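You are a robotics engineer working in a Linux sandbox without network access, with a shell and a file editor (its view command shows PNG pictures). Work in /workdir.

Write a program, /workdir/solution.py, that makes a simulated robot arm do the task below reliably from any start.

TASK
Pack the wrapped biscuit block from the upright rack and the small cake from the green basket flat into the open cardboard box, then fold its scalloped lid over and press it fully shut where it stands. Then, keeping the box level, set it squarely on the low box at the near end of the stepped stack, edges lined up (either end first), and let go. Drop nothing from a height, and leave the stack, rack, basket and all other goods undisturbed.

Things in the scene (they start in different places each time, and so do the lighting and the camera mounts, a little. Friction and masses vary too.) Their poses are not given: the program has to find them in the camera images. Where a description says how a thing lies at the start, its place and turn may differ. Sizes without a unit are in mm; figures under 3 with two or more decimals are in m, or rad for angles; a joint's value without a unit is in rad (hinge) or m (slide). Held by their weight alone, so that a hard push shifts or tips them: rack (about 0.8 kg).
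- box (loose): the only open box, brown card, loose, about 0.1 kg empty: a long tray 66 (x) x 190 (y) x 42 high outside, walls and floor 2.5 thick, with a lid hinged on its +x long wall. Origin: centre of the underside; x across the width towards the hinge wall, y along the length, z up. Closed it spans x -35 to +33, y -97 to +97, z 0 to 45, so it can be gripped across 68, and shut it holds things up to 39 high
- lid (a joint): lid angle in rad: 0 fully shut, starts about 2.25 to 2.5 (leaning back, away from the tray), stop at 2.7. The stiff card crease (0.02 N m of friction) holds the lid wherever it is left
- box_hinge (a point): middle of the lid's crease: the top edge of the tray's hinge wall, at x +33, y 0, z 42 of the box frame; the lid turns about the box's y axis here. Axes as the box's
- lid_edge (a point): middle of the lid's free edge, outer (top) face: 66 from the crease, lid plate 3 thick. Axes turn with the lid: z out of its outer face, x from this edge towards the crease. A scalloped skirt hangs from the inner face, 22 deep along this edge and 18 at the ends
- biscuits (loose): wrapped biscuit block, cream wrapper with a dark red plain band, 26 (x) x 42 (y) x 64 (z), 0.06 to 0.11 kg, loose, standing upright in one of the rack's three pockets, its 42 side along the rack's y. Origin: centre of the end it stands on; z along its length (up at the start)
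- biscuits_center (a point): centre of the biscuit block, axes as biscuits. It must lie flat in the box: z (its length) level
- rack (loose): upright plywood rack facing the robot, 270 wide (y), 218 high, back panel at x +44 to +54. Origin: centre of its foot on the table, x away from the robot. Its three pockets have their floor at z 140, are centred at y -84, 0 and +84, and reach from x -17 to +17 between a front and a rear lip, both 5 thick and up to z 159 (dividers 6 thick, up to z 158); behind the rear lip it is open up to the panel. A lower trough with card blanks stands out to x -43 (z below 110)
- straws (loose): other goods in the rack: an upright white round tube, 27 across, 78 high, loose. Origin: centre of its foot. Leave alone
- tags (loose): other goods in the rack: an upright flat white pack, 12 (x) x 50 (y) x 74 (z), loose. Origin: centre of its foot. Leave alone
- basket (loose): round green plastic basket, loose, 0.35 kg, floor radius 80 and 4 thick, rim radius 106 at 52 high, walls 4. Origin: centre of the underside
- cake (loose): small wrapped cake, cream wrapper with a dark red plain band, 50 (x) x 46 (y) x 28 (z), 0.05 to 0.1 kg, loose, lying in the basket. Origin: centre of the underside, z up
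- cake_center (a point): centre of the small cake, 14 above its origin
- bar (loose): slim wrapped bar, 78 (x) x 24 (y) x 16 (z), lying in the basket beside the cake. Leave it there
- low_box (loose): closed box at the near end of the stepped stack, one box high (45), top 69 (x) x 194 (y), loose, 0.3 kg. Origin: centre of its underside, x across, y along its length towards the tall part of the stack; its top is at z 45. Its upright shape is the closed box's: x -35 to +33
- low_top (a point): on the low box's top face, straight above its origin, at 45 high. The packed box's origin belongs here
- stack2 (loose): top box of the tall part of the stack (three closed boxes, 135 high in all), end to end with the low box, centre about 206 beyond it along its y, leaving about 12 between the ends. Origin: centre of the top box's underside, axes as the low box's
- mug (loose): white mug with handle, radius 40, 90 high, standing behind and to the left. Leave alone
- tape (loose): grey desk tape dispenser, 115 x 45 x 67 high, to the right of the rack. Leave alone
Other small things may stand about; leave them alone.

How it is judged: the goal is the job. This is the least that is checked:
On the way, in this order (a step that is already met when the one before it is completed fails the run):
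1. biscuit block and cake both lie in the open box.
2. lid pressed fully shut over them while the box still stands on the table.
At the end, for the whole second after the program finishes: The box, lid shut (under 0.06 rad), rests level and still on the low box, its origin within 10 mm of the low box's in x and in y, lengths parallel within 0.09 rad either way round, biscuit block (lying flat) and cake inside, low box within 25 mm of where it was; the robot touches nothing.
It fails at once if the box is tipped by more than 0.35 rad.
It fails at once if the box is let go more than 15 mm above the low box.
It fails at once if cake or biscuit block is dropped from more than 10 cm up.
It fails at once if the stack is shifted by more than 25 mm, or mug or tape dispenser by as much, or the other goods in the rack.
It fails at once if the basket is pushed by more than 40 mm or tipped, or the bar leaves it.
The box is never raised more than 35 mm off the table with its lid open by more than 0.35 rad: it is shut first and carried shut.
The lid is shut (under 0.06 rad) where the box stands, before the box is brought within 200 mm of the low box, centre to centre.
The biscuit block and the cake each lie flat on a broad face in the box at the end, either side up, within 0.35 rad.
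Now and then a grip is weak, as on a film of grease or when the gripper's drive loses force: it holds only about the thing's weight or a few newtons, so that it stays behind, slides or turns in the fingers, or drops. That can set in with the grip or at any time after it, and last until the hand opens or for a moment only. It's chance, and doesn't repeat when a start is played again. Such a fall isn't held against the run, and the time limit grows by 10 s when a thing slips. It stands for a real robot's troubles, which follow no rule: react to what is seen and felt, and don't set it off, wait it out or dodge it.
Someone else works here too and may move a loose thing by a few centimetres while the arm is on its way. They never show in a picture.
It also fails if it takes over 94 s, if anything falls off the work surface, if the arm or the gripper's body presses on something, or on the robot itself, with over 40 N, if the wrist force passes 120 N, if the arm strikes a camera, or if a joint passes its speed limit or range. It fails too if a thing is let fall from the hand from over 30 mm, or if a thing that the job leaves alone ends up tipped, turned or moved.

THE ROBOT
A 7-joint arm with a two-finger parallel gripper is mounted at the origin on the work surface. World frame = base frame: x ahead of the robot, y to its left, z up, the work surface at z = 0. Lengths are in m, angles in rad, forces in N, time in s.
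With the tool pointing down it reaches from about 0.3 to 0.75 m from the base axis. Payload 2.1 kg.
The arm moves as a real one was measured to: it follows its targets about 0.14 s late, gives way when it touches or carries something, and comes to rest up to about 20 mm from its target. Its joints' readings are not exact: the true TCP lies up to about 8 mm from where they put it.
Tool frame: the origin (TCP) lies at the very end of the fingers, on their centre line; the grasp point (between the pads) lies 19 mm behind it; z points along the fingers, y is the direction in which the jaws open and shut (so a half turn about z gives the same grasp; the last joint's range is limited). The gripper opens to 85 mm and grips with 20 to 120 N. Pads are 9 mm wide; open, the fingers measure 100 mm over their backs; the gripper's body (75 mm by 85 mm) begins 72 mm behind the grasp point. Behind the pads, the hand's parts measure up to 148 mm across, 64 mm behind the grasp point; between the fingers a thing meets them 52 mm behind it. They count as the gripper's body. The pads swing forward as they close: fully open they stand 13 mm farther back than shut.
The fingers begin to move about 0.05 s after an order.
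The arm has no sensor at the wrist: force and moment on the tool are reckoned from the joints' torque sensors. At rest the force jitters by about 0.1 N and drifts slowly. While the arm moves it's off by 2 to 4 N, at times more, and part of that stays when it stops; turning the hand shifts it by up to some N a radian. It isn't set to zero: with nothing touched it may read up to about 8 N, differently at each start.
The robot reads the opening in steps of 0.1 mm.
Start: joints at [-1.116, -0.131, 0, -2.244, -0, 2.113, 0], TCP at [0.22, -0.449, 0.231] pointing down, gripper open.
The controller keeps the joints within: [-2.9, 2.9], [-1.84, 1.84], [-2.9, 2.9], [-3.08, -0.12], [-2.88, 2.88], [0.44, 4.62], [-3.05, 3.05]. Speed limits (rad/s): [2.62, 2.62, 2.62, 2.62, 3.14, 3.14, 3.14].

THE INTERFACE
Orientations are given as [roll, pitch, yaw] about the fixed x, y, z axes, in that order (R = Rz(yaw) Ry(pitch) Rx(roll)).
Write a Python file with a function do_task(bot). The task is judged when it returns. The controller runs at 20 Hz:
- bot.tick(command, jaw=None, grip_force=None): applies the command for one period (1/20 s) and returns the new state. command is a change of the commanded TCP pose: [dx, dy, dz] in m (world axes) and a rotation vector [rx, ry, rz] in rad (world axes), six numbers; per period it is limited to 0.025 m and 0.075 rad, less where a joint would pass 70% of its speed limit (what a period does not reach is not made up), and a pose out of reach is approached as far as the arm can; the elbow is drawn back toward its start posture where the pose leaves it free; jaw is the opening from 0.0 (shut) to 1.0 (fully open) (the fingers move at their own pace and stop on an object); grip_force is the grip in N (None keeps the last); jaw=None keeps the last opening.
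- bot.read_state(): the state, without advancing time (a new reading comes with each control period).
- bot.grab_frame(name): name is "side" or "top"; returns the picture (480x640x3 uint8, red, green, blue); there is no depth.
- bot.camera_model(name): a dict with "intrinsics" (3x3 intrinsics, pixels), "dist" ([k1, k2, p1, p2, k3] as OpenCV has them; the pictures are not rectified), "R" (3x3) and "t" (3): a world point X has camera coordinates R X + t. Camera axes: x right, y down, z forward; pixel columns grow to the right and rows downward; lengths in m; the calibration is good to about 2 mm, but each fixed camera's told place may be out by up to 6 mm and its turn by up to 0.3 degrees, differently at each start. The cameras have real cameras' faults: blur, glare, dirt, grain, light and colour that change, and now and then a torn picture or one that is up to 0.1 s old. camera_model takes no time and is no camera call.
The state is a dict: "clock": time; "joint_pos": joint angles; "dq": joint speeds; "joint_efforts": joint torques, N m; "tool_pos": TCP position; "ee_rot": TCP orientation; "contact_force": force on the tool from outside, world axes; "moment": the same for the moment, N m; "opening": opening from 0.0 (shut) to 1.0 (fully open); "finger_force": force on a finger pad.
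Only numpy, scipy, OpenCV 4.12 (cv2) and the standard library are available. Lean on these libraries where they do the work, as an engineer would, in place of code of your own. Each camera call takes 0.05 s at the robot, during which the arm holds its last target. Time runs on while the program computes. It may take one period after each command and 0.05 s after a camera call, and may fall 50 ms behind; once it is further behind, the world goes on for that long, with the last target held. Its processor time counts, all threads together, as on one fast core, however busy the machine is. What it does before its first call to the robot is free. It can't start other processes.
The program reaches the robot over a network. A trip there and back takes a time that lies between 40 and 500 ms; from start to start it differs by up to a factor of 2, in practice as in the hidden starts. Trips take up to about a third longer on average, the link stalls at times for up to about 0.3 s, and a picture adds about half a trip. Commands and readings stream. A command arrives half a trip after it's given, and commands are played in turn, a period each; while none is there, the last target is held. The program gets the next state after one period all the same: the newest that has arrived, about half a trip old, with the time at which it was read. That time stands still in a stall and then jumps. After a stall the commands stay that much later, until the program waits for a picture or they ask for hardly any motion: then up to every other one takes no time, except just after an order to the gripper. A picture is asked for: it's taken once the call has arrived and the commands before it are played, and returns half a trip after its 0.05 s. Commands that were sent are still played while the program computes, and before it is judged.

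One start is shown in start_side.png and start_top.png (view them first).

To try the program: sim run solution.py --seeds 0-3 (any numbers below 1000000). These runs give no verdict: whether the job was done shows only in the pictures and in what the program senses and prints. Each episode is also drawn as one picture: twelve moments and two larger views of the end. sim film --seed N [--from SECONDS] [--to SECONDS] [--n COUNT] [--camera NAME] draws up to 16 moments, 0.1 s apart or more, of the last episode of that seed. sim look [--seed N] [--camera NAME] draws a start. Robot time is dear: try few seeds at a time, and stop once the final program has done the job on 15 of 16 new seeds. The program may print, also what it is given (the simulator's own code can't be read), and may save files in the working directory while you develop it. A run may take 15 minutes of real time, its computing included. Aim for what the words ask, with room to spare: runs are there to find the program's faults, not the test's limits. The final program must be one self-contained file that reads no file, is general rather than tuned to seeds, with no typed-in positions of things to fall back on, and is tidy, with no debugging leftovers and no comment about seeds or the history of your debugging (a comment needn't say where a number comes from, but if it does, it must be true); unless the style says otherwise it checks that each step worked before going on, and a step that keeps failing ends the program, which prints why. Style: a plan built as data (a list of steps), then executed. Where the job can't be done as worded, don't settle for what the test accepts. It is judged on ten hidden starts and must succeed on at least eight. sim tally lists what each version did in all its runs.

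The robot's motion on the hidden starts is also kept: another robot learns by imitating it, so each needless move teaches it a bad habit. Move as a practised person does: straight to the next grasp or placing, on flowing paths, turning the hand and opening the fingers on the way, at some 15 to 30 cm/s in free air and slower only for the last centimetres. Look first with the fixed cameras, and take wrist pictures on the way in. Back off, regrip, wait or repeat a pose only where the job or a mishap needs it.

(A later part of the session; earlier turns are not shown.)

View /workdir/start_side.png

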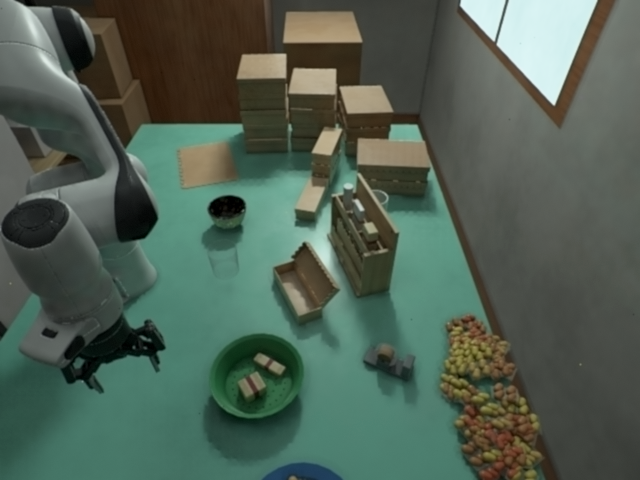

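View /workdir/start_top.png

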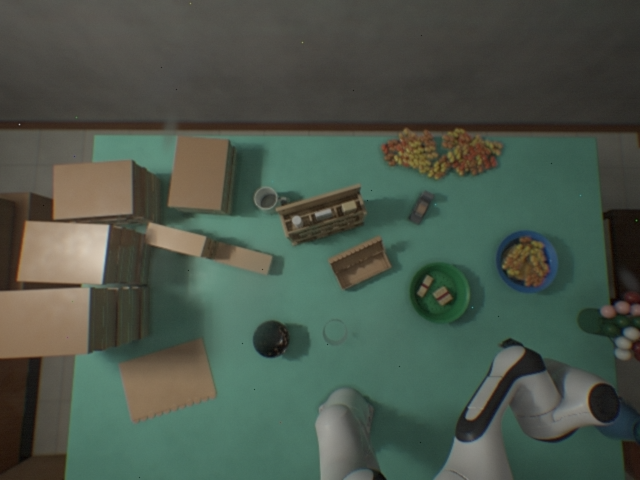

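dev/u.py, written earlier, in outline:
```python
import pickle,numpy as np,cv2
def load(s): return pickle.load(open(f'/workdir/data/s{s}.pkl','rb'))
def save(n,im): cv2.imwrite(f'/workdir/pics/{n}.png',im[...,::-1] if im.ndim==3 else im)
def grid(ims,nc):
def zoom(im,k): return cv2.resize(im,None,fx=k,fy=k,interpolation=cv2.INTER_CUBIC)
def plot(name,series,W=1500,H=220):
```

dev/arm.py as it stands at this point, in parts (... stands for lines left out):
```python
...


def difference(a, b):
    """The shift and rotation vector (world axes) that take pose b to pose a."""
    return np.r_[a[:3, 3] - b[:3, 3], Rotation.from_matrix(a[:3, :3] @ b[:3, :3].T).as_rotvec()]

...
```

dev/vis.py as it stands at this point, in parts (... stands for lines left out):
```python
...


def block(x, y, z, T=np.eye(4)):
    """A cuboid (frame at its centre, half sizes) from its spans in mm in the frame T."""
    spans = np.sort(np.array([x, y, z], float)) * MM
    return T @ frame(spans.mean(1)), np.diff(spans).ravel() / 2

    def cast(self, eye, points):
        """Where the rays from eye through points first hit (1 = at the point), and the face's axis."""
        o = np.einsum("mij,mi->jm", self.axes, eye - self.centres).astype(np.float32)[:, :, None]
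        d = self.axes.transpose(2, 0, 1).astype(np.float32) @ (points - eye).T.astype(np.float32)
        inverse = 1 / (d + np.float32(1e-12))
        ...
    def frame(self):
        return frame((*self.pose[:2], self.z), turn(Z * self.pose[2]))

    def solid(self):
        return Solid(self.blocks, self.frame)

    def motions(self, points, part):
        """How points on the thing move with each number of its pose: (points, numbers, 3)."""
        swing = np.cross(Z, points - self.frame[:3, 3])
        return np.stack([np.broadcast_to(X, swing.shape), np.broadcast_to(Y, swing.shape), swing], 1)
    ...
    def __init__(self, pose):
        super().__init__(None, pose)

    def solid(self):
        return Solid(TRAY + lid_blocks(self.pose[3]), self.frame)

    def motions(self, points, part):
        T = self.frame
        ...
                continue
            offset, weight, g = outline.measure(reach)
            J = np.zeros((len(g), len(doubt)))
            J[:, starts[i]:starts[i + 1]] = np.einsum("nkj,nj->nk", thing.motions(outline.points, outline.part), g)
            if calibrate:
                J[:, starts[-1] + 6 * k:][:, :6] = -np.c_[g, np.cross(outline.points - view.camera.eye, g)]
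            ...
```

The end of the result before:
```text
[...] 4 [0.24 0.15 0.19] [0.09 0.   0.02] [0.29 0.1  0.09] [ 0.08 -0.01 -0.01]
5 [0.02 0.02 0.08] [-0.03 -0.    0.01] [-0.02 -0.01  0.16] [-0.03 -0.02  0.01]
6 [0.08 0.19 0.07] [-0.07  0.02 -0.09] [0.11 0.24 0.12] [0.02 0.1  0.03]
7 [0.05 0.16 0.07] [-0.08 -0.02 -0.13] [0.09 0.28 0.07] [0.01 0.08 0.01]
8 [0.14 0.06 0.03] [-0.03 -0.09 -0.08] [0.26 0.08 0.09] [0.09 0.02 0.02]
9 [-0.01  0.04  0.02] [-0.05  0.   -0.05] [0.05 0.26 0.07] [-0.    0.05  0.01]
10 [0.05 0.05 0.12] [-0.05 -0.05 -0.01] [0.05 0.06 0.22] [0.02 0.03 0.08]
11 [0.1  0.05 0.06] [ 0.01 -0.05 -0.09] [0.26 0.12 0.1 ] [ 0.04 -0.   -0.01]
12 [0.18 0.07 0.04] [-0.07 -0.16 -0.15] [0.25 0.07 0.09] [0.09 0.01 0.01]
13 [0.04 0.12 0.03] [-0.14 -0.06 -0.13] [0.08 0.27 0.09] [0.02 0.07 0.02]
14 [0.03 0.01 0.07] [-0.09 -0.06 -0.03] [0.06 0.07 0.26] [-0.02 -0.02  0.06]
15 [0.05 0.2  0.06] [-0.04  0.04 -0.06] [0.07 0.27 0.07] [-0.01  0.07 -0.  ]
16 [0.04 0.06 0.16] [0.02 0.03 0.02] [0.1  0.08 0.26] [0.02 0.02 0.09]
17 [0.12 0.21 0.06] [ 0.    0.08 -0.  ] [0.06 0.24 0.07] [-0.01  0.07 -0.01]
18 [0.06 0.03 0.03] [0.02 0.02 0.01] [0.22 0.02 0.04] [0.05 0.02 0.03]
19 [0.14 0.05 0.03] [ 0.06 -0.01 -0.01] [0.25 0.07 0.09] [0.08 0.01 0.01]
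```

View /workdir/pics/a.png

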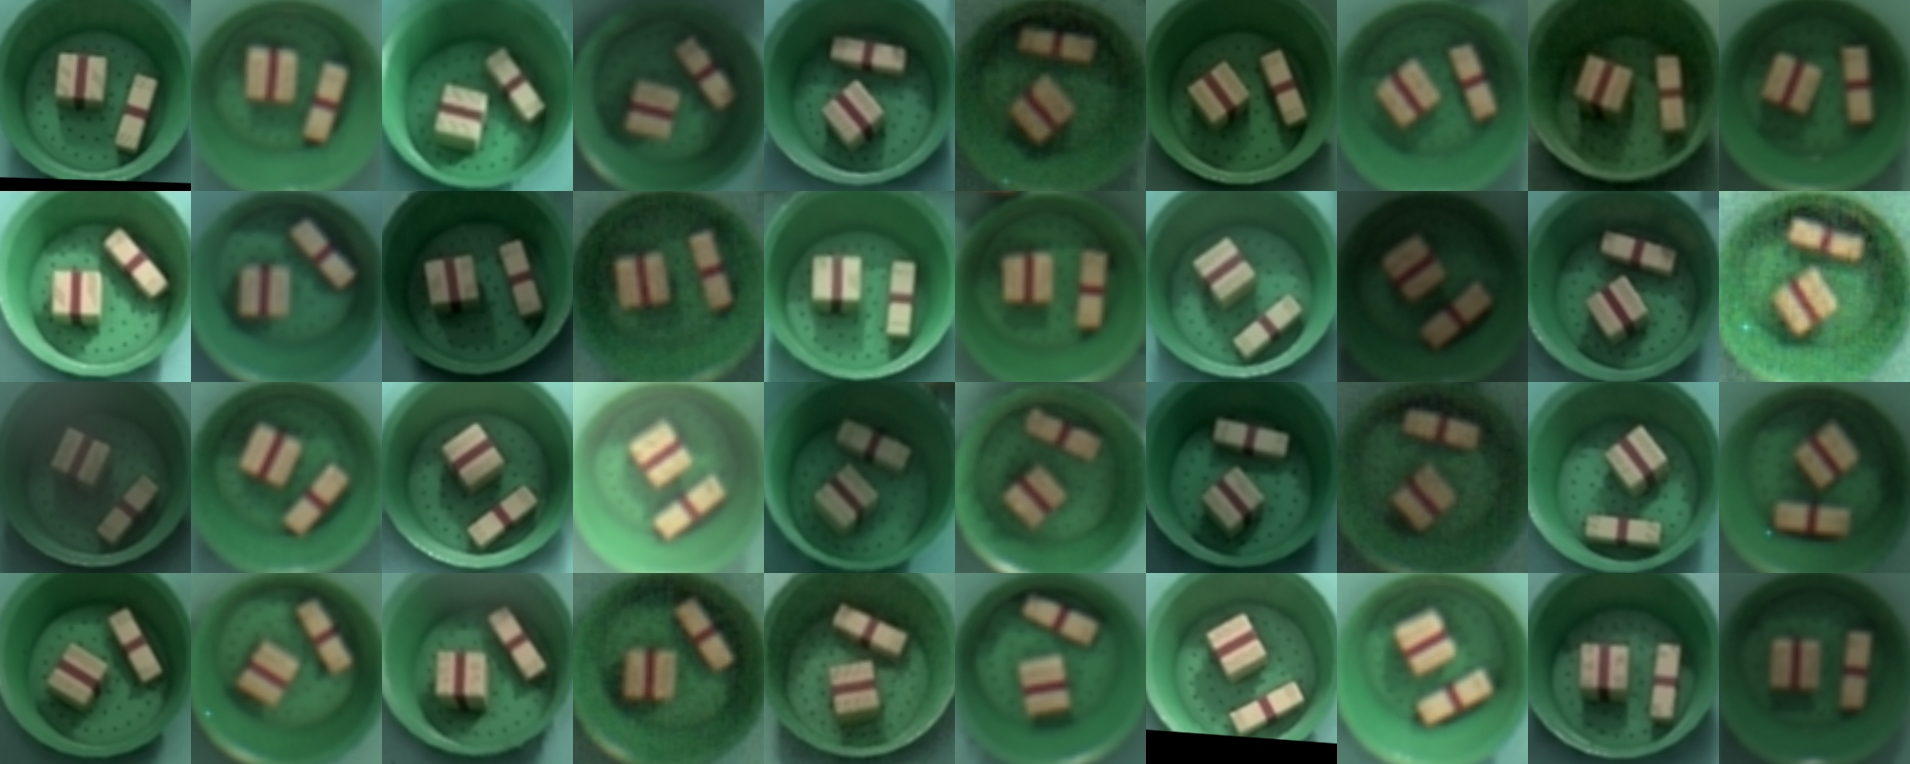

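```bash
cd /workdir; cat > solution.py <<'E'
"""Pack the cake and the biscuit block, shut the box and set it on the low box.

Things are found by fitting models made of cuboids to the edges in the two fixed cameras'
pictures. The gripper is fitted in the same way, which takes out the error between the cameras
and the joint readings. The job itself is the list PLAN at the end of the file.
"""
import collections
import itertools

import cv2
import numpy as np
from scipy.spatial.transform import Rotation

cv2.setNumThreads(1)

MM = 1e-3
X, Y, Z = np.eye(3)
DOWN = np.diag([1.0, -1.0, -1.0])


class Mishap(Exception):
    """A step did not work. `resume` names the step to go on from, if not the usual one."""

    def __init__(self, why, resume=None):
        super().__init__(why)
        self.resume = resume


# ------------------------------------------------------------------ geometry


def turn(vector):
    return cv2.Rodrigues(np.asarray(vector, float))[0]


def frame(origin=(0, 0, 0), rotation=np.eye(3)):
    T = np.eye(4)
    T[:3, :3], T[:3, 3] = rotation, origin
    return T


def apply(T, points):
    return np.asarray(points) @ T[:3, :3].T + T[:3, 3]


def shifted(T, shift):
    return frame(shift) @ T


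def moved(T, change):
    return frame(T[:3, 3] + change[:3], turn(change[3:]) @ T[:3, :3])


def difference(a, b):
    """The shift and rotation vector (world axes) that take pose b to pose a."""
    return np.r_[a[:3, 3] - b[:3, 3], Rotation.from_matrix(a[:3, :3] @ b[:3, :3].T).as_rotvec()]


def between(a, b, share):
    return moved(a, share * difference(b, a))


def heading(T):
    return np.arctan2(T[1, 0], T[0, 0])


def wrap(angle, period=2 * np.pi):
    return (angle + period / 2) % period - period / 2


def unit(v):
    return v / np.maximum(np.linalg.norm(v, axis=-1, keepdims=True), 1e-12)


def lattice(radius, step):
    """Level shifts on a square grid within a circle."""
    ticks = np.arange(-round(radius / step), round(radius / step) + 1) * step
    shifts = np.stack(np.meshgrid(ticks, ticks, [0.0]), -1).reshape(-1, 3)
    return shifts[np.linalg.norm(shifts, axis=1) <= radius * 1.01]


def block(x, y, z, T=np.eye(4)):
    """A cuboid (frame at its centre, half sizes) from its spans in mm in the frame T."""
    spans = np.sort(np.array([x, y, z], float)) * MM
    return T @ frame(spans.mean(1)), np.diff(spans).ravel() / 2


def strut(a, b, width, thickness, T=np.eye(4)):
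    """A cuboid between two points (y, z) in mm, `width` wide along x."""
    dy, dz = np.subtract(b, a)
    T = T @ frame((0, a[0] * MM, a[1] * MM), turn(X * np.arctan2(-dy, dz)))
    return block((-width / 2, width / 2), (-thickness / 2, thickness / 2), (0, np.hypot(dy, dz)), T)


def spun(angle):
    return frame(rotation=turn(Z * angle))


def cylinder(radius, z):
    side = radius * np.tan(np.pi / 8)
    return [block((-radius, radius), (-side, side), z, spun(k * np.pi / 4)) for k in range(4)]


CORNERS = np.array(list(itertools.product((-1, 1), repeat=3)), float)
EDGES = np.array([(i, j) for i in range(8) for j in range(i) if (i ^ j) in (1, 2, 4)])


class Solid:
    """A union of cuboids."""

    def __init__(self, blocks, T=np.eye(4)):
        frames = T @ np.array([b[0] for b in blocks])
        self.axes, self.centres = frames[:, :3, :3], frames[:, :3, 3]
        self.halves = np.array([b[1] for b in blocks])

    def corners(self):
        return self.centres[:, None] + (CORNERS * self.halves[:, None]) @ self.axes.transpose(0, 2, 1)

    def edge_points(self, spacing, eye=None):
        """Points along the edges, evenly spaced as seen from `eye`; their directions and cuboids."""
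        corners = self.corners()
        start = corners[:, EDGES[:, 0]].reshape(-1, 3)
        span = corners[:, EDGES[:, 1]].reshape(-1, 3) - start
        length = np.linalg.norm(span if eye is None else np.cross(span, unit(start - eye)), axis=1)
        counts = np.round(length / spacing).astype(int)
        edge = np.repeat(np.arange(len(counts)), counts)
        share = (np.arange(len(edge)) - (np.cumsum(counts) - counts)[edge] + 0.5) / counts[edge]
        return start[edge] + span[edge] * share[:, None], unit(span[edge]), edge // len(EDGES)

    def surface_points(self, spacing):
        return np.concatenate([self.corners().reshape(-1, 3), self.edge_points(spacing)[0]])

    def cast(self, eye, points):
        """How far the rays from eye through the points get (1 = to the point), and the face hit."""
        origin = np.einsum("mij,mi->jm", self.axes, eye - self.centres).astype(np.float32)[:, :, None]
        ray = self.axes.transpose(2, 0, 1).astype(np.float32) @ (points - eye).T.astype(np.float32)
        inverse = 1 / (ray + np.float32(1e-12))
        middle, half = -origin * inverse, self.halves.T.astype(np.float32)[:, :, None] * np.abs(inverse)
        near = middle - half
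        entry = near.max(0)
        entry[entry > (middle + half).min(0)] = np.inf
        first, rays = entry.argmin(0), np.arange(len(points))
        return entry[first, rays], self.axes[first, :, near[:, first, rays].argmax(0)]

    def clearance(self, points, far=0.04):
        """The least distance of the points from the solid, negative inside, `far` at most."""
        corners = self.corners().reshape(-1, 3)
        points = points[((points > corners.min(0) - far) & (points < corners.max(0) + far)).all(1)]
        gap = np.abs((points[None] - self.centres[:, None]) @ self.axes) - self.halves[:, None]
        return (np.linalg.norm(np.maximum(gap, 0), axis=2) + np.minimum(gap.max(2), 0)).min(initial=far)


# ------------------------------------------------------------------ the things' shapes

HINGE = np.array([33, 0, 42]) * MM
BOX_FLOOR, BOX_RIM, BOX_HEIGHT, BOX_WIDTH = 2.5 * MM, 42 * MM, 45 * MM, 68 * MM
BOX_MIDDLE = -1 * MM * X
TRAY = [block((-33, 33), (-95, 95), (0, 2.5)),
        block((-33, -30.5), (-95, 95), (0, 42)), block((30.5, 33), (-95, 95), (0, 42)),
        block((-33, 33), (-95, -92.5), (0, 42)), block((-33, 33), (92.5, 95), (0, 42))]
LID = [block((-68, 0), (-97, 97), (0, 3)), block((-68, -66), (-97, 97), (-19, 0)),
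       block((-68, -4), (-97, -95), (-15, 0)), block((-68, -4), (95, 97), (-15, 0))]
LID_AT_START = 2.37
SHUT_BOX = [block((-35, 33), (-97, 97), (23, 45)), block((-33, 33), (-95, 95), (0, 23))]
TALL_STACK = [block((-35, 33), (-97, 97), (0, 135))]
STACK_PITCH = 206 * MM
RACK = [block((44, 54), (-135, 135), (0, 218)), block((-43, 44), (-135, 135), (0, 4)),
        block((-31, 44), (-135, -127), (0, 160)), block((-31, 44), (127, 135), (0, 160)),
        block((-22, -17), (-127, 127), (135, 159)), block((-20, 44), (-127, 127), (0, 140))]
RACK_TROUGH = [block((-43, 0), (-135, 135), (0, 55)), block((-31, 0), (-135, 135), (0, 110))]
POCKETS, POCKET_FLOOR = (-84 * MM, 0.0, 84 * MM), 140 * MM
BASKET = cylinder(76, (0, 4)) + [strut((80, 2), (104, 51), 41, 4, spun(k * np.pi / 8)) for k in range(16)]
BASKET_FLOOR, BASKET_RADIUS = 4 * MM, 80 * MM


class Thing:
    """Something with a pose (x, y, yaw) on a level support at height z.

    `warmth` says how its outline shows: 1 redder than the table, -1 greener, 0 darker.
    """

    spacing = 9 * MM
    doubt = np.array([0.02, 0.02, 0.3])

    def __init__(self, name, blocks, pose=(0, 0, 0), warmth=1):
        self.name, self.blocks, self.warmth = name, blocks, warmth
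        self.pose, self.z = np.array(pose, float), 0.0

    @property
    def frame(self):
        return frame((*self.pose[:2], self.z), turn(Z * self.pose[2]))

    def put(self, T):
        self.pose[:3], self.z = (*T[:2, 3], heading(T)), T[2, 3]

    def local(self, point):
        return apply(np.linalg.inv(self.frame), point)

    def solid(self):
        return Solid(self.blocks, self.frame)

    def motions(self, points, parts):
        """How points on the thing move with each number of its pose: (points, numbers, 3)."""
        swing = np.cross(Z, points - self.frame[:3, 3])
        return np.stack([np.broadcast_to(X, swing.shape), np.broadcast_to(Y, swing.shape), swing], 1)

    def band(self, eye):
        """Points on its red band that face the eye, and beside the band: (3, points, 3)."""
        return np.zeros((3, 0, 3))


class Box(Thing):
    """The box to be packed. The fourth number of its pose is the lid's angle."""

    doubt = np.array([0.02, 0.02, 0.3, 0.3])

    def __init__(self):
        super().__init__("box", TRAY, (0, 0, 0, LID_AT_START))

    def solid(self):
        lid = frame(HINGE, turn(Y * self.pose[3]))
        return Solid(TRAY + [(lid @ T, half) for T, half in LID], self.frame)

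    def motions(self, points, parts):
        T = self.frame
        lid = np.cross(T[:3, 1], points - apply(T, HINGE)) * (parts >= len(TRAY))[:, None]
        return np.concatenate([super().motions(points, parts), lid[:, None]], 1)


class Goods(Thing):
    """A wrapped block with a red band round its longest axis. `up` is the size that is upright."""

    spacing = 5 * MM

    def __init__(self, name, sizes, up):
        super().__init__(name, [])
        self.sizes, self.lost = sorted(sizes), False
        self.rest(up)

    def rest(self, up):
        self.up = up
        x, y = (s for s in self.sizes if s != up)
        self.extent = np.array([x, y, up]) * MM
        self.blocks = [block((-x / 2, x / 2), (-y / 2, y / 2), (0, up))]

    @property
    def flat(self):
        return self.up == self.sizes[0]

    def band(self, eye):
        solid, axis = self.solid(), np.argmax(self.extent)
        reach = solid.axes[0].T * solid.halves[0][:, None]
        a, b = np.delete(reach, axis, 0)
        points = [solid.centres[0] + face + share * side
                  for face, side in ((a, b), (-a, b), (b, a), (-b, a)) for share in (-0.5, 0, 0.5)
                  if unit(face) @ unit(eye - solid.centres[0]) > 0.5]
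        return np.reshape(points, (-1, 3)) + np.multiply.outer([0, -12 * MM, 12 * MM], unit(reach[axis]))[:, None]


# ------------------------------------------------------------------ the robot's shape

FULL_GAP = 85 * MM
FLANGE, TOOL_LENGTH = 0.107, 0.2984
LINKS = [(0, 0.333, 0), (0, 0, -1), (0, 0.316, 1), (0.0825, 0, 1), (-0.0825, 0.384, -1), (0, 0, 1), (0.088, 0, 1)]
# Capsules (link, from, to, radius) that cover the arm down to the gripper's flange.
ARM_COVER = [(0, (0, 0, -0.3), (0, 0, 0), 0.09), (1, (0, 0, -0.07), (0, 0, 0.07), 0.08),
             (2, (0, 0, -0.316), (0, 0, -0.05), 0.08), (3, (0, 0, -0.06), (0, 0, 0.06), 0.08),
             (2, (0, 0, -0.07), (0.0825, 0.03, 0), 0.075), (3, (0, 0, 0.03), (-0.0825, 0.08, 0), 0.075),
             (4, (0, 0, -0.3), (0, 0.03, -0.19), 0.068), (4, (0, 0.06, -0.2), (0, 0.09, -0.02), 0.045),
             (5, (0, 0, -0.075), (0, 0, 0.01), 0.06), (5, (0, 0, 0), (0.088, 0, 0), 0.056),
             (6, (0, 0, -0.045), (0, 0, 0.07), 0.053), (6, (0.025, 0.06, 0.08), (0.06, 0.025, 0.08), 0.03),
             (6, (0.045, 0.075, 0.083), (0.075, 0.045, 0.083), 0.02)]
WRIST = [block((-50, 100), (-40, 40), (-240, -195), spun(np.pi / 4))]


def link_frames(joints):
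    frames, T = [], np.eye(4)
    for (a, d, quarters), q in zip(LINKS, joints):
        T = T @ frame(X * a, turn(X * quarters * np.pi / 2)) @ frame(Z * d, turn(Z * q))
        frames.append(T)
    return np.array(frames)


def jacobian(links, point, link=6):
    axes = links[:, :3, 2] * (np.arange(7) <= link)[:, None]
    return np.r_[np.cross(axes, apply(links[link], point) - links[:, :3, 3]).T, axes.T]


def finger_swing(gap):
    return np.arcsin((gap / MM / 2 - 5.5) / 57.5)


def tip_setback(gap):
    """How far behind the TCP the fingertips stand with the jaws `gap` apart."""
    return (57.2 - 57.5 * np.cos(finger_swing(gap))) * MM


def hand_blocks(gap):
    """The gripper in the tool frame: a body, and a parallel linkage on either side."""
    pad, tip = gap / MM / 2, -tip_setback(gap) / MM
    crank = 0.58 - finger_swing(gap)
    elbow = np.array([31 + 31.7 * np.cos(crank), -124 + 31.7 * np.sin(crank)])
    blocks = cylinder(34, (-191, -143)) + [block((-16, 16), (-26.5, 26.5), (-150, -99.5)),
                                           block((-9.5, 9.5), (-38, 38), (-150, -115))]
    for side in (spun(0), spun(np.pi)):
        blocks += [block((-4.5, 4.5), (pad, pad + 7.5), (tip - 38, tip), side),
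                   block((-6.7, 6.7), (pad + 3.3, pad + 13), (tip - 58, tip - 25.5), side),
                   strut((pad + 4, tip - 58), (pad + 24.5, tip - 68), 16, 8.5, side),
                   strut((pad + 25, tip - 65.5), elbow - (0, 4), 24, 10, side),
                   strut((13, -112), (pad + 8, tip - 62), 25, 9.5, side),
                   strut((30.6, -123), elbow, 9, 9, side)]
    return blocks


def hand_points(gap):
    return Solid(hand_blocks(gap) + WRIST).surface_points(25 * MM)


class Hand(Thing):
    """The gripper as the joints place it. Its pose is the shift to where the cameras see it."""

    spacing = 4 * MM

    def __init__(self, reading, gap, error):
        super().__init__("gripper", hand_blocks(gap), error, warmth=0)
        self.reading = reading

    @property
    def frame(self):
        return shifted(self.reading, self.pose)


# ------------------------------------------------------------------ pictures

# How much larger than the green picture the red, green and blue ones are.
COLOUR_FRINGES = {"top": (0.002, 0.0, -0.0023), "side": (0.0, 0.0, 0.0)}
CAMERA_DOUBT = np.array([3 * MM] * 3 + [0.0025] * 3)
PIXEL_NOISE = 1.5


class Camera:
    def __init__(self, name, model):
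        self.name, self.R = name, np.array(model["R"])
        self.K, self.dist = np.array(model["intrinsics"]), np.array(model["dist"])
        self.eye = -self.R.T @ np.array(model["t"])
        self.correction = np.zeros(6)

    def correct(self, change):
        self.eye, self.R = self.eye + change[:3], self.R @ turn(-change[3:])
        self.correction += change

    def project(self, points):
        """As cv2.projectPoints, without the Jacobian that makes it too slow for searching."""
        c = (points - self.eye).astype(np.float32) @ self.R.T.astype(np.float32)
        x, y = c[..., 0] / c[..., 2], c[..., 1] / c[..., 2]
        if self.dist.any():
            k1, k2, p1, p2, k3 = self.dist.tolist()
            r2 = x * x + y * y
            scale = 1 + r2 * (k1 + r2 * (k2 + r2 * k3)) + 2 * p1 * y + 2 * p2 * x
            x, y = x * scale + p2 * r2, y * scale + p1 * r2
        (fx, _, cx), (_, fy, cy) = self.K[:2].tolist()
        return np.stack([fx * x + cx, fy * y + cy], -1)

    def pixel_size(self, points):
        return np.linalg.norm(points - self.eye, axis=-1) / self.K[0, 0]


def lookup(image, pixels):
    shape = pixels.shape[:-1] + image.shape[2:]
    if not pixels.size:
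        return np.zeros(shape, np.float32)
    grid = np.ascontiguousarray(pixels, np.float32).reshape(-1, pixels.shape[-2], 2)
    return cv2.remap(image, grid, None, cv2.INTER_LINEAR).reshape(shape)


def slopes(channels, blur):
    """Gradients of two channels: both along the columns, then both along the rows."""
    image = cv2.GaussianBlur(cv2.merge(channels), (0, 0), blur)
    return cv2.merge([cv2.Sobel(image, -1, du, dv, ksize=1, scale=0.5) for du, dv in ((1, 0), (0, 1))])


def across_edge(slope, normal):
    return (slope[..., 0] * normal[:, 0] + slope[..., 2] * normal[:, 1],
            slope[..., 1] * normal[:, 0] + slope[..., 3] * normal[:, 1])


class View:
    """One picture, prepared for matching. `clear` is 0 where the robot is in the way."""

    def __init__(self, camera, picture):
        self.camera = camera
        h, w = picture.shape[:2]
        channels = [c.astype(np.float32) + 8 for c in cv2.split(picture)]
        for i, spread in enumerate(COLOUR_FRINGES[camera.name]):
            if spread:
                shrink = cv2.getRotationMatrix2D(((w - 1) / 2, (h - 1) / 2), 0, 1 / (1 + spread))
                channels[i] = cv2.warpAffine(channels[i], shrink, (w, h), borderMode=cv2.BORDER_REPLICATE)
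        r, g, b = channels
        light = (r + g + g + b) / 4
        self.bright, self.warm, self.yellow = cv2.log(light), cv2.log(r / g), cv2.log(g / b)
        self.coarse, self.fine = slopes([self.bright, self.warm], 1.5), slopes([light, r - g], 0.6)
        self.level = cv2.blur(light, (7, 7))
        self.clear = np.ones((h, w), np.float32)

    def at(self, image, points):
        return lookup(image, self.camera.project(points))

    def hide(self, pixels, margin):
        hull = cv2.convexHull(np.round(pixels).astype(np.int32))
        cv2.fillConvexPoly(self.clear, hull, 0)
        cv2.polylines(self.clear, [hull], True, 0, margin)

    def hide_arm(self, links):
        angles = np.linspace(0, 2 * np.pi, 16, endpoint=False)
        ring = np.c_[np.cos(angles), np.sin(angles)]
        for link, a, b, radius in ARM_COVER:
            ends = apply(links[link], [a, b])
            radii = 1.08 * radius / self.camera.pixel_size(ends)
            self.hide((self.camera.project(ends)[:, None] + radii[:, None, None] * ring).reshape(-1, 2), 1)

    def hide_solid(self, solid):
        for pixels in self.camera.project(solid.corners()):
            self.hide(pixels, 3)


class Outline:
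    """The edges of a thing that a view shows. `rim` marks those seen against the table."""

    def __init__(self, thing, view, others=(), thinning=1):
        self.thing, self.view = thing, view
        eye, solid = view.camera.eye, thing.solid()
        points, along, parts = solid.edge_points(thing.spacing * thinning, eye)
        seen = solid.cast(eye, points)[0] > 0.9996
        points, along, parts, n = points[seen], along[seen], parts[seen], seen.sum()
        inward = unit(np.cross(points - eye, along)) * view.camera.pixel_size(points)[:, None]
        depth, face = solid.cast(eye, np.concatenate([points + k * inward for k in (0.3, -0.3, 1.5, -1.5)]))
        missed, face = np.isinf(depth).reshape(4, n), face.reshape(4, n, 3)
        depth = np.minimum(depth, 2).reshape(4, n)
        rim = (missed[0] != missed[1]) & (missed[2] != missed[3])
        crease = (np.abs((face[0] * face[1]).sum(1)) < 0.8) | (np.abs(depth[0] - depth[1]) > 0.008)
        keep = rim | (crease & (thing.warmth > 0))
        inward[missed[2]] *= -1
        self.band = thing.band(eye)
        for other in others:
            depth = other.cast(eye, np.concatenate([points, points - 1.5 * inward, self.band[0]]))[0]
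            keep &= depth[:n] > 0.9996
            rim &= np.isinf(depth[n:2 * n])
            self.band = self.band[:, depth[2 * n:] > 0.9996]
        self.points, self.along, self.inward = points[keep], along[keep], inward[keep]
        self.parts, self.rim = parts[keep], rim[keep]
        self.weights = np.where(self.rim, 1.0, 0.5)

    def normals(self, points, along, inward):
        """The points' pixels, the edges' inward unit normals, and the pixels per step inward."""
        here, ahead, inside = self.view.camera.project(np.stack([points, points + along * MM, points + inward]))
        normal = unit((ahead - here)[:, ::-1] * np.float32([1, -1]))
        gain = ((inside - here) * normal).sum(1)
        return here, normal * np.sign(gain)[:, None], np.abs(gain)

    def evidence(self, shifts, yaw):
        """For the thing turned by yaw and moved by each shift: the evidence, and the most possible."""
        view, R, centre = self.view, turn(Z * yaw), self.thing.frame[:3, 3]
        points = (self.points - centre) @ R.T + centre
        normal = self.normals(points, self.along @ R.T, self.inward @ R.T)[1]
        pixels = view.camera.project(points + shifts[:, None])
        light, warm = across_edge(lookup(view.coarse, pixels), normal)
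        if self.thing.warmth:
            step = np.tanh(np.abs(light) * 14)
            match = np.where(self.rim, 0.7 * np.tanh(warm * (20 * self.thing.warmth)) + 0.3 * step, step)
        else:
            match = np.tanh(light * -5)
        weights = lookup(view.clear, pixels) * self.weights
        found, possible = (match * weights).sum(1), weights.sum(1)
        if self.band.size:
            pixels = view.camera.project(((self.band - centre) @ R.T + centre)[:, None] + shifts[:, None])
            bright, warm = lookup(view.bright, pixels), lookup(view.warm, pixels)
            darker, redder = bright[1:].min(0) - bright[0], warm[0] - warm[1:].max(0)
            weights = lookup(view.clear, pixels[0]) * (0.5 * self.weights.sum() / self.band.shape[1])
            found += (np.tanh(np.minimum(4 * darker, 10 * redder)) * weights).sum(1)
            possible += weights.sum(1)
        return found, possible

    def measure(self, reach):
        """For each point: how many pixels inward the picture's edge lies, its weight, and the
        pixels that the point moves inward per metre along each world axis."""
        view = self.view
        pixels, normal, gain = self.normals(self.points, self.along, self.inward)
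        offsets = np.arange(-reach, reach + 0.1, 0.5)
        slope = lookup(view.fine, pixels + offsets[:, None, None] * normal)
        light, warm = across_edge(slope / (lookup(view.level, pixels)[:, None] + 1), normal)
        if self.thing.warmth:
            strength = np.hypot(light, 2.5 * np.where(self.rim, np.maximum(warm * self.thing.warmth, 0), warm))
        else:
            strength = np.maximum(-light, 0)
        before, middle, after = strength[:-2], strength[1:-1], strength[2:]
        peaks = np.where((middle >= before) & (middle > after), middle, 0)
        peaks = peaks * np.exp(-0.5 * (offsets[1:-1, None] / (0.6 * reach)) ** 2)
        best = peaks.argmax(0), np.arange(len(pixels))
        bend = np.maximum(2 * middle[best] - before[best] - after[best], 1e-9)
        offset = offsets[1:-1][best[0]] + np.clip(0.25 * (after[best] - before[best]) / bend, -0.5, 0.5)
        weight = np.tanh(peaks[best] * 10) ** 2 * (lookup(view.clear, pixels) > 0.99)
        return offset, weight, self.inward * (gain / (self.inward ** 2).sum(1))[:, None]


STAY = np.zeros((1, 3))


def search(thing, views, shifts=STAY, yaws=(0.0,), others=(), thinning=2, penalty=0.0):
    """Move the thing by the shift and yaw that fit the views best. Returns the fit, 1 at best."""
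    outlines = [Outline(thing, view, others, thinning) for view in views]
    unseen = 0.1 * sum(o.weights.sum() for o in outlines) + 1
    fits = []
    for yaw in yaws:
        found, possible = np.sum([o.evidence(shifts, yaw) for o in outlines], 0)
        fits.append(found / (possible + unseen))
    i, j = np.unravel_index(np.argmax(np.array(fits) - penalty), (len(yaws), len(shifts)))
    thing.pose[:3] += (*shifts[j, :2], yaws[i])
    return fits[i][j]


def robust_step(J, offset, weight, prior, pull):
    """A Gauss-Newton step that discounts stray edges, and the information behind it."""
    step = np.zeros(J.shape[1])
    for scale in (2.0, 1.0, 0.7, 0.5):
        w = weight / (1 + ((offset - J @ step) / scale) ** 2) / PIXEL_NOISE ** 2
        information = J.T @ (J * w[:, None]) + prior
        step = np.linalg.solve(information, J.T @ (w * offset) + prior @ pull)
    return step, information


def refine(things, views, others=(), reaches=(3, 2), calibrate=False):
    """Fit the things' poses, and if asked the cameras' mounts, to the edges in the views."""
    cameras = [view.camera for view in views if calibrate]
    starts = np.cumsum([0] + [len(thing.pose) for thing in things] + [6] * len(cameras))
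    prior = np.diag(np.concatenate([thing.doubt for thing in things] + [CAMERA_DOUBT] * len(cameras)) ** -2.0)
    for reach in reaches:
        rows, solids = [], {thing: thing.solid() for thing in things if thing.warmth > 0}
        for (i, thing), (k, view) in itertools.product(enumerate(things), enumerate(views, len(things))):
            outline = Outline(thing, view, [s for t, s in solids.items() if t is not thing] + list(others))
            offset, weight, gain = outline.measure(reach)
            J = np.zeros((len(gain), len(prior)))
            J[:, starts[i]:starts[i + 1]] = np.einsum("nkj,nj->nk", thing.motions(outline.points, outline.parts), gain)
            if calibrate:
                J[:, starts[k]:starts[k + 1]] = -np.c_[gain, np.cross(outline.points - view.camera.eye, gain)]
            rows.append((J, offset, weight))
        pull = np.concatenate([np.zeros(starts[len(things)])] + [-camera.correction for camera in cameras])
        steps = np.split(robust_step(*map(np.concatenate, zip(*rows)), prior, pull)[0], starts[1:])
        for thing, step in zip(things, steps):
            thing.pose += step
        for camera, step in zip(cameras, steps[len(things):]):
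            camera.correct(step)


# ------------------------------------------------------------------ the scene

BOTH, SIDE = ("top", "side"), ("side",)
GOOD_FIT = 0.3


class Scene:
    """What the cameras have shown of the things and of the gripper."""

    def __init__(self, bot, arm):
        self.bot, self.arm = bot, arm
        self.cameras = {name: Camera(name, bot.camera_model(name)) for name in BOTH}
        self.views = []
        self.box, self.rack = Box(), Thing("rack", RACK)
        self.low_box, self.tall_stack = Thing("low box", SHUT_BOX), Thing("tall stack", TALL_STACK)
        self.basket = Thing("basket", BASKET, warmth=-1)
        self.cake, self.bar = Goods("cake", (50, 46, 28), up=28), Goods("bar", (78, 24, 16), up=16)
        self.biscuits = Goods("biscuit block", (26, 42, 64), up=64)
        self.things = [self.box, self.rack, self.low_box, self.tall_stack, self.basket,
                       self.cake, self.bar, self.biscuits]
        self.held, self.grip = None, None
        # Kalman filter for the gripper's error: seven joint offsets and a shift of the cameras.
        self.offsets, self.spread = np.zeros(10), np.eye(10) * 0.003 ** 2

    def standing(self, *but):
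        return [t for t in self.things if t not in (self.held, *but) and not getattr(t, "lost", False)]

    def backdrop(self, thing):
        """The solids near a thing that can hide its edges or show behind them."""
        return [t.solid() for t in self.standing(thing, self.basket)
                if np.linalg.norm(t.pose[:2] - thing.pose[:2]) < 0.3]

    def obstacles(self, *but):
        solids = [thing.solid() for thing in self.standing(*but)]
        taken = [y for y in POCKETS if self.biscuits not in but or not self.rests_in(self.rack, self.biscuits)
                 or abs(self.rack.local(self.biscuits.frame[:3, 3])[1] - y) > 42 * MM]
        goods = [block((-15, 15), (y / MM - 30, y / MM + 30), (140, 218)) for y in taken]
        return solids + [Solid(RACK_TROUGH + goods, self.rack.frame)]

    def rests_in(self, holder, goods):
        x, y, z = holder.local(goods.frame[:3, 3])
        if holder is self.basket:
            return np.hypot(x, y) < BASKET_RADIUS
        if holder is self.rack:
            return z > POCKET_FLOOR / 2
        return abs(x) < 25 * MM and abs(y) < 85 * MM

    def take_pictures(self, names):
        pictures = self.arm.still_pictures(names)
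        self.views = [View(self.cameras[name], picture) for name, picture in zip(names, pictures)]
        for view in self.views:
            view.hide_arm(link_frames(self.arm.state["joint_pos"]))

    def look(self, names=SIDE):
        self.take_pictures(names)
        self.locate_hand((4, 2.5, 2))

    def locate_hand(self, reaches):
        """Update the gripper's error from the views, then blank it and its load out of them."""
        arm = self.arm
        G = np.c_[jacobian(link_frames(arm.state["joint_pos"]), Z * TOOL_LENGTH)[:3], np.eye(3)]
        expected, doubt = G @ self.offsets, G @ self.spread @ G.T + np.eye(3) * MM ** 2
        hand = Hand(arm.reading, arm.gap, expected)
        load = [Solid(self.held.solid_at_origin(), hand.frame @ self.grip)] if self.held else []
        for reach in reaches:
            rows = [Outline(hand, view, load).measure(reach) for view in self.views]
            offset, weight, gain = map(np.concatenate, zip(*rows))
            step, information = robust_step(gain, offset, weight, np.linalg.inv(doubt), expected - hand.pose)
            hand.pose += step
        K = self.spread @ G.T @ np.linalg.inv(doubt)
        self.offsets += K @ (hand.pose - expected)
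        self.spread += K @ (np.linalg.inv(information) - doubt) @ K.T
        arm.error = hand.pose
        for view, solid in itertools.product(self.views, [hand.solid()] + load):
            view.hide_solid(solid)

    def require(self, thing, fit):
        if fit < GOOD_FIT:
            raise Mishap(f"the {thing.name} is not to be seen (fit {fit:.2f})")

    def discover(self, thing, others=()):
        """Search the table within the arm's reach for a thing that roughly faces the robot."""
        top = self.views[0]
        places = lattice(0.85, 13 * MM)
        places = places[(places[:, 0] > 0) & (np.linalg.norm(places, axis=1) > 0.3)]
        thing.pose[:3] = (*top.camera.eye[:2], 0)
        height = thing.solid().corners()[..., 2].max()
        warm = top.at(top.warm, places + Z * height * 0.8)
        if thing.warmth > 0:
            places, yaws = places[warm > np.percentile(warm, 30) + 0.12], np.linspace(-0.77, 0.77, 12)
        else:
            yaws = (0.0,)
        search(thing, [top], places - thing.frame[:3, 3], yaws, thinning=3)
        self.require(thing, search(thing, self.views, lattice(15 * MM, 5 * MM), (-0.06, 0, 0.06), others))

    def scan(self, goods, centre, radius, step, yaws=12):
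        """The best (fit, pose) of the goods within a circle, for each of several yaws."""
        shifts, found = lattice(radius, step), []
        taken = [t.frame[:3, 3] for t in self.standing(goods) if isinstance(t, Goods) and t.z < POCKET_FLOOR / 2]
        penalty = sum(np.linalg.norm((centre + shifts - p)[:, :2], axis=1) < 28 * MM for p in taken)
        for yaw in np.arange(yaws) * np.pi / yaws:
            goods.pose[:] = (*centre[:2], yaw)
            found.append((search(goods, self.views, shifts, penalty=penalty), goods.pose.copy()))
        return sorted(found, key=lambda f: -f[0])

    def survey(self):
        self.take_pictures(BOTH)
        stack = Thing("stack", SHUT_BOX + [(shifted(T, Y * STACK_PITCH), half) for T, half in TALL_STACK])
        for thing in (self.rack, stack, self.basket):
            self.discover(thing)
        self.discover(self.box, [self.rack.solid()])
        self.low_box.put(stack.frame)
        self.tall_stack.put(stack.frame @ frame(Y * STACK_PITCH))
        fixtures = [self.box, self.rack, self.low_box, self.tall_stack]
        refine(fixtures + [self.basket], self.views, reaches=(4, 2.5), calibrate=True)
        for goods in (self.cake, self.bar):
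            goods.z = BASKET_FLOOR
            fit, goods.pose = self.scan(goods, self.basket.frame[:3, 3], 70 * MM, 5 * MM, yaws=10)[0]
            self.require(goods, fit)
        refine(fixtures + [self.cake, self.bar], self.views, calibrate=True)
        self.find_pocket()
        self.locate_hand((6, 4, 2.5, 2))

    def find_pocket(self):
        """The biscuit block is the one cream thing among the white goods in the rack."""
        patch = lattice(8 * MM, 4 * MM) + Z * (POCKET_FLOOR + self.biscuits.extent[2])
        tops = apply(self.rack.frame, [patch + Y * y for y in POCKETS])
        cream = sum(view.at(view.yellow, tops).mean(1) / view.camera.pixel_size(tops[1, 0]) ** -1 for view in self.views)
        self.biscuits.put(self.rack.frame @ frame((0, POCKETS[np.argmax(cream)], POCKET_FLOOR)))
        self.settle(self.biscuits, 10 * MM, 2 * MM, (0.0,))

    def settle(self, thing, radius, step, yaws):
        """Search round a thing's last pose and fit it there. Returns the fit."""
        others, shifts = self.backdrop(thing), lattice(radius, step)
        search(thing, self.views, shifts, yaws, others, penalty=0.05 * (np.linalg.norm(shifts, axis=1) > 12 * MM))
        refine([thing], self.views, others)
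        return search(thing, self.views, others=others, thinning=1)

    def follow(self, thing):
        """Find a thing again that may have been moved a little, with whatever it holds."""
        before, pose = thing.frame, thing.pose.copy()
        holds = thing in (self.box, self.rack, self.basket)
        contents = [t for t in self.standing() if holds and isinstance(t, Goods) and self.rests_in(thing, t)]
        fit = self.settle(thing, 60 * MM, 6 * MM, (0.0,) if thing is self.basket else np.linspace(-0.3, 0.3, 5))
        if thing is self.basket:
            thing.pose[2] = 0
        if fit < GOOD_FIT:
            thing.pose = pose
        self.require(thing, fit)
        for goods in contents:
            goods.put(thing.frame @ np.linalg.inv(before) @ goods.frame)

    def find(self, goods, radius):
        """Search round its last place for goods that may lie any way up. Returns the fit."""
        centre, guesses = goods.frame[:3, 3], []
        goods.z = BOX_FLOOR
        for up in goods.sizes:
            goods.rest(up)
            guesses += [(up, pose, BOX_FLOOR) for _, pose in self.scan(goods, centre, radius, 6 * MM, yaws=8)[:3]]
        if goods is self.biscuits:
            for y in POCKETS:
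                top = self.rack.frame @ frame(Y * y)
                guesses += [(goods.sizes[2], (*top[:2, 3], heading(top)), POCKET_FLOOR)] * (y == self.pocket)
        results = []
        for up, pose, z in guesses:
            goods.rest(up)
            goods.pose[:], goods.z = pose, z
            results.append((self.settle(goods, 9 * MM, 3 * MM, (-0.13, 0, 0.13)), up, goods.frame))
        fit, up, T = max(results, key=lambda r: r[0])
        goods.rest(up)
        goods.put(T)
        return fit
E
python3 - <<'E'
import re
s=open('/workdir/solution.py').read()
s=s.replace('''    def solid(self):
        return Solid(self.blocks, self.frame)
''','''    def shape(self):
        return self.blocks

    def solid(self):
        return Solid(self.shape(), self.frame)
''').replace('''    def solid(self):
        lid = frame(HINGE, turn(Y * self.pose[3]))
        return Solid(TRAY + [(lid @ T, half) for T, half in LID], self.frame)
''','''    def shape(self):
        lid = frame(HINGE, turn(Y * self.pose[3]))
        return TRAY + [(lid @ T, half) for T, half in LID]
''').replace('self.held.solid_at_origin()','self.held.shape()')
s=s.replace('''        cream = sum(view.at(view.yellow, tops).mean(1) / view.camera.pixel_size(tops[1, 0]) ** -1 for view in self.views)
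        self.biscuits.put(self.rack.frame @ frame((0, POCKETS[np.argmax(cream)], POCKET_FLOOR)))
''','''        top, side = (view.at(view.yellow, tops).mean(1) for view in self.views)
        self.pocket = POCKETS[np.argmax(2 * top + side)]
        self.biscuits.put(self.rack.frame @ frame((0, self.pocket, POCKET_FLOOR)))
''').replace('''            for y in POCKETS:
                top = self.rack.frame @ frame(Y * y)
                guesses += [(goods.sizes[2], (*top[:2, 3], heading(top)), POCKET_FLOOR)] * (y == self.pocket)
''','''            pocket = apply(self.rack.frame, Y * self.pocket)
            guesses.append((goods.sizes[2], (*pocket[:2], self.rack.pose[2]), POCKET_FLOOR))
''').replace('''        taken = [y for y in POCKETS if self.biscuits not in but or not self.rests_in(self.rack, self.biscuits)
                 or abs(self.rack.local(self.biscuits.frame[:3, 3])[1] - y) > 42 * MM]
        goods = [block((-15, 15), (y / MM - 30, y / MM + 30), (140, 218)) for y in taken]
''','''        goods = [block((-15, 15), (y / MM - 30, y / MM + 30), (140, 218)) for y in POCKETS if y != self.pocket]
''').replace("self.held, self.grip = None, None","self.pocket, self.held, self.grip = None, None, None")
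open('/workdir/solution.py','w').write(s)
E
cd dev; cat > t3.py <<'E'
import sys; sys.path.insert(0,'/workdir')
from u import *; from solution import *; import time
np.set_printoptions(precision=3,suppress=True,linewidth=190)
class FA:
    def __init__(s,d): s.d=d; s.state=d['state']; s.pics={n:d[n][0] for n in BOTH}
    def still_pictures(s,names): return [s.pics[n] for n in names]
    reading=property(lambda s:frame(s.state['tool_pos'],Rotation.from_euler('xyz',s.state['ee_rot']).as_matrix()))
    gap=property(lambda s:s.state['opening']*.085)
    def camera_model(s,n): return s.d['cam'][n]
def mk(d):
    a=FA(d); sc=Scene(a,a); sc.survey(); return sc
if __name__=='__main__':
  A=[]
  for s in range(20):
    d=load(s); t=time.process_time(); sc=mk(d); t=time.process_time()-t
    fits=[search(th,sc.views,others=sc.backdrop(th),thinning=1) for th in sc.things]
    fs=[search(th,sc.views[1:],others=sc.backdrop(th),thinning=1) for th in sc.things]
    b=sc.rack.local(sc.biscuits.frame[:3,3])*1e3
    print(s,'%.2f'%t,np.round(fits,2),np.round(fs,2),np.round([b[0],b[1]-sc.pocket*1e3,100*(sc.biscuits.pose[2]-sc.rack.pose[2])],1),sc.arm.error*1e3,sc.box.pose[3].round(2))
    A.append(np.vstack([np.hstack([overlay(d[v.camera.name][0],v,th,k=3,size=(64,64),others=o) for v in sc.views]) for th,o in(([sc.cake,sc.bar],[]),([sc.biscuits],[sc.rack.solid()]))]))
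  save('a',grid(A,5))
E
export OMP_NUM_THREADS=1 OPENBLAS_NUM_THREADS=1; python3 t3.py
```

View /workdir/pics/a.png

```text
0 1.45 [0.64 0.59 0.58 0.63 0.59 0.86 0.89 0.71] [0.6  0.58 0.5  0.59 0.61 0.83 0.89 0.71] [0.2 0.8 1.1] [-2.16  -0.506  0.126] 2.43
1 1.31 [0.5  0.54 0.65 0.67 0.37 0.85 0.88 0.41] [0.47 0.54 0.54 0.61 0.22 0.81 0.87 0.27] [ 0.7 -0.4 -2.8] [-4.79   1.127  0.48 ] 2.41
2 1.48 [0.64 0.6  0.61 0.69 0.57 0.86 0.9  0.72] [0.6  0.59 0.53 0.63 0.53 0.85 0.87 0.7 ] [-0.2  1.  -2.2] [ 1.653  1.258 -1.083] 2.37
Traceback (most recent call last):
  File "/workdir/dev/t3.py", line 15, in <module>
    d=load(s); t=time.process_time(); sc=mk(d); t=time.process_time()-t
                                         ~~^^^
  File "/workdir/dev/t3.py", line 11, in mk
    a=FA(d); sc=Scene(a,a); sc.survey(); return sc
                            ~~~~~~~~~^^
  File "/workdir/solution.py", line 664, in survey
    self.discover(thing)
    ~~~~~~~~~~~~~^^^^^^^
  File "/workdir/solution.py", line 648, in discover
    self.require(thing, search(thing, self.views, lattice(15 * MM, 5 * MM), (-0.06, 0, 0.06), others))
    ~~~~~~~~~~~~^^^^^^^^^^^^^^^^^^^^^^^^^^^^^^^^^^^^^^^^^^^^^^^^^^^^^^^^^^^^^^^^^^^^^^^^^^^^^^^^^^^^^^
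  File "/workdir/solution.py", line 633, in require
    raise Mishap(f"the {thing.name} is not to be seen (fit {fit:.2f})")
solution.Mishap: the stack is not to be seen (fit 0.15)
```

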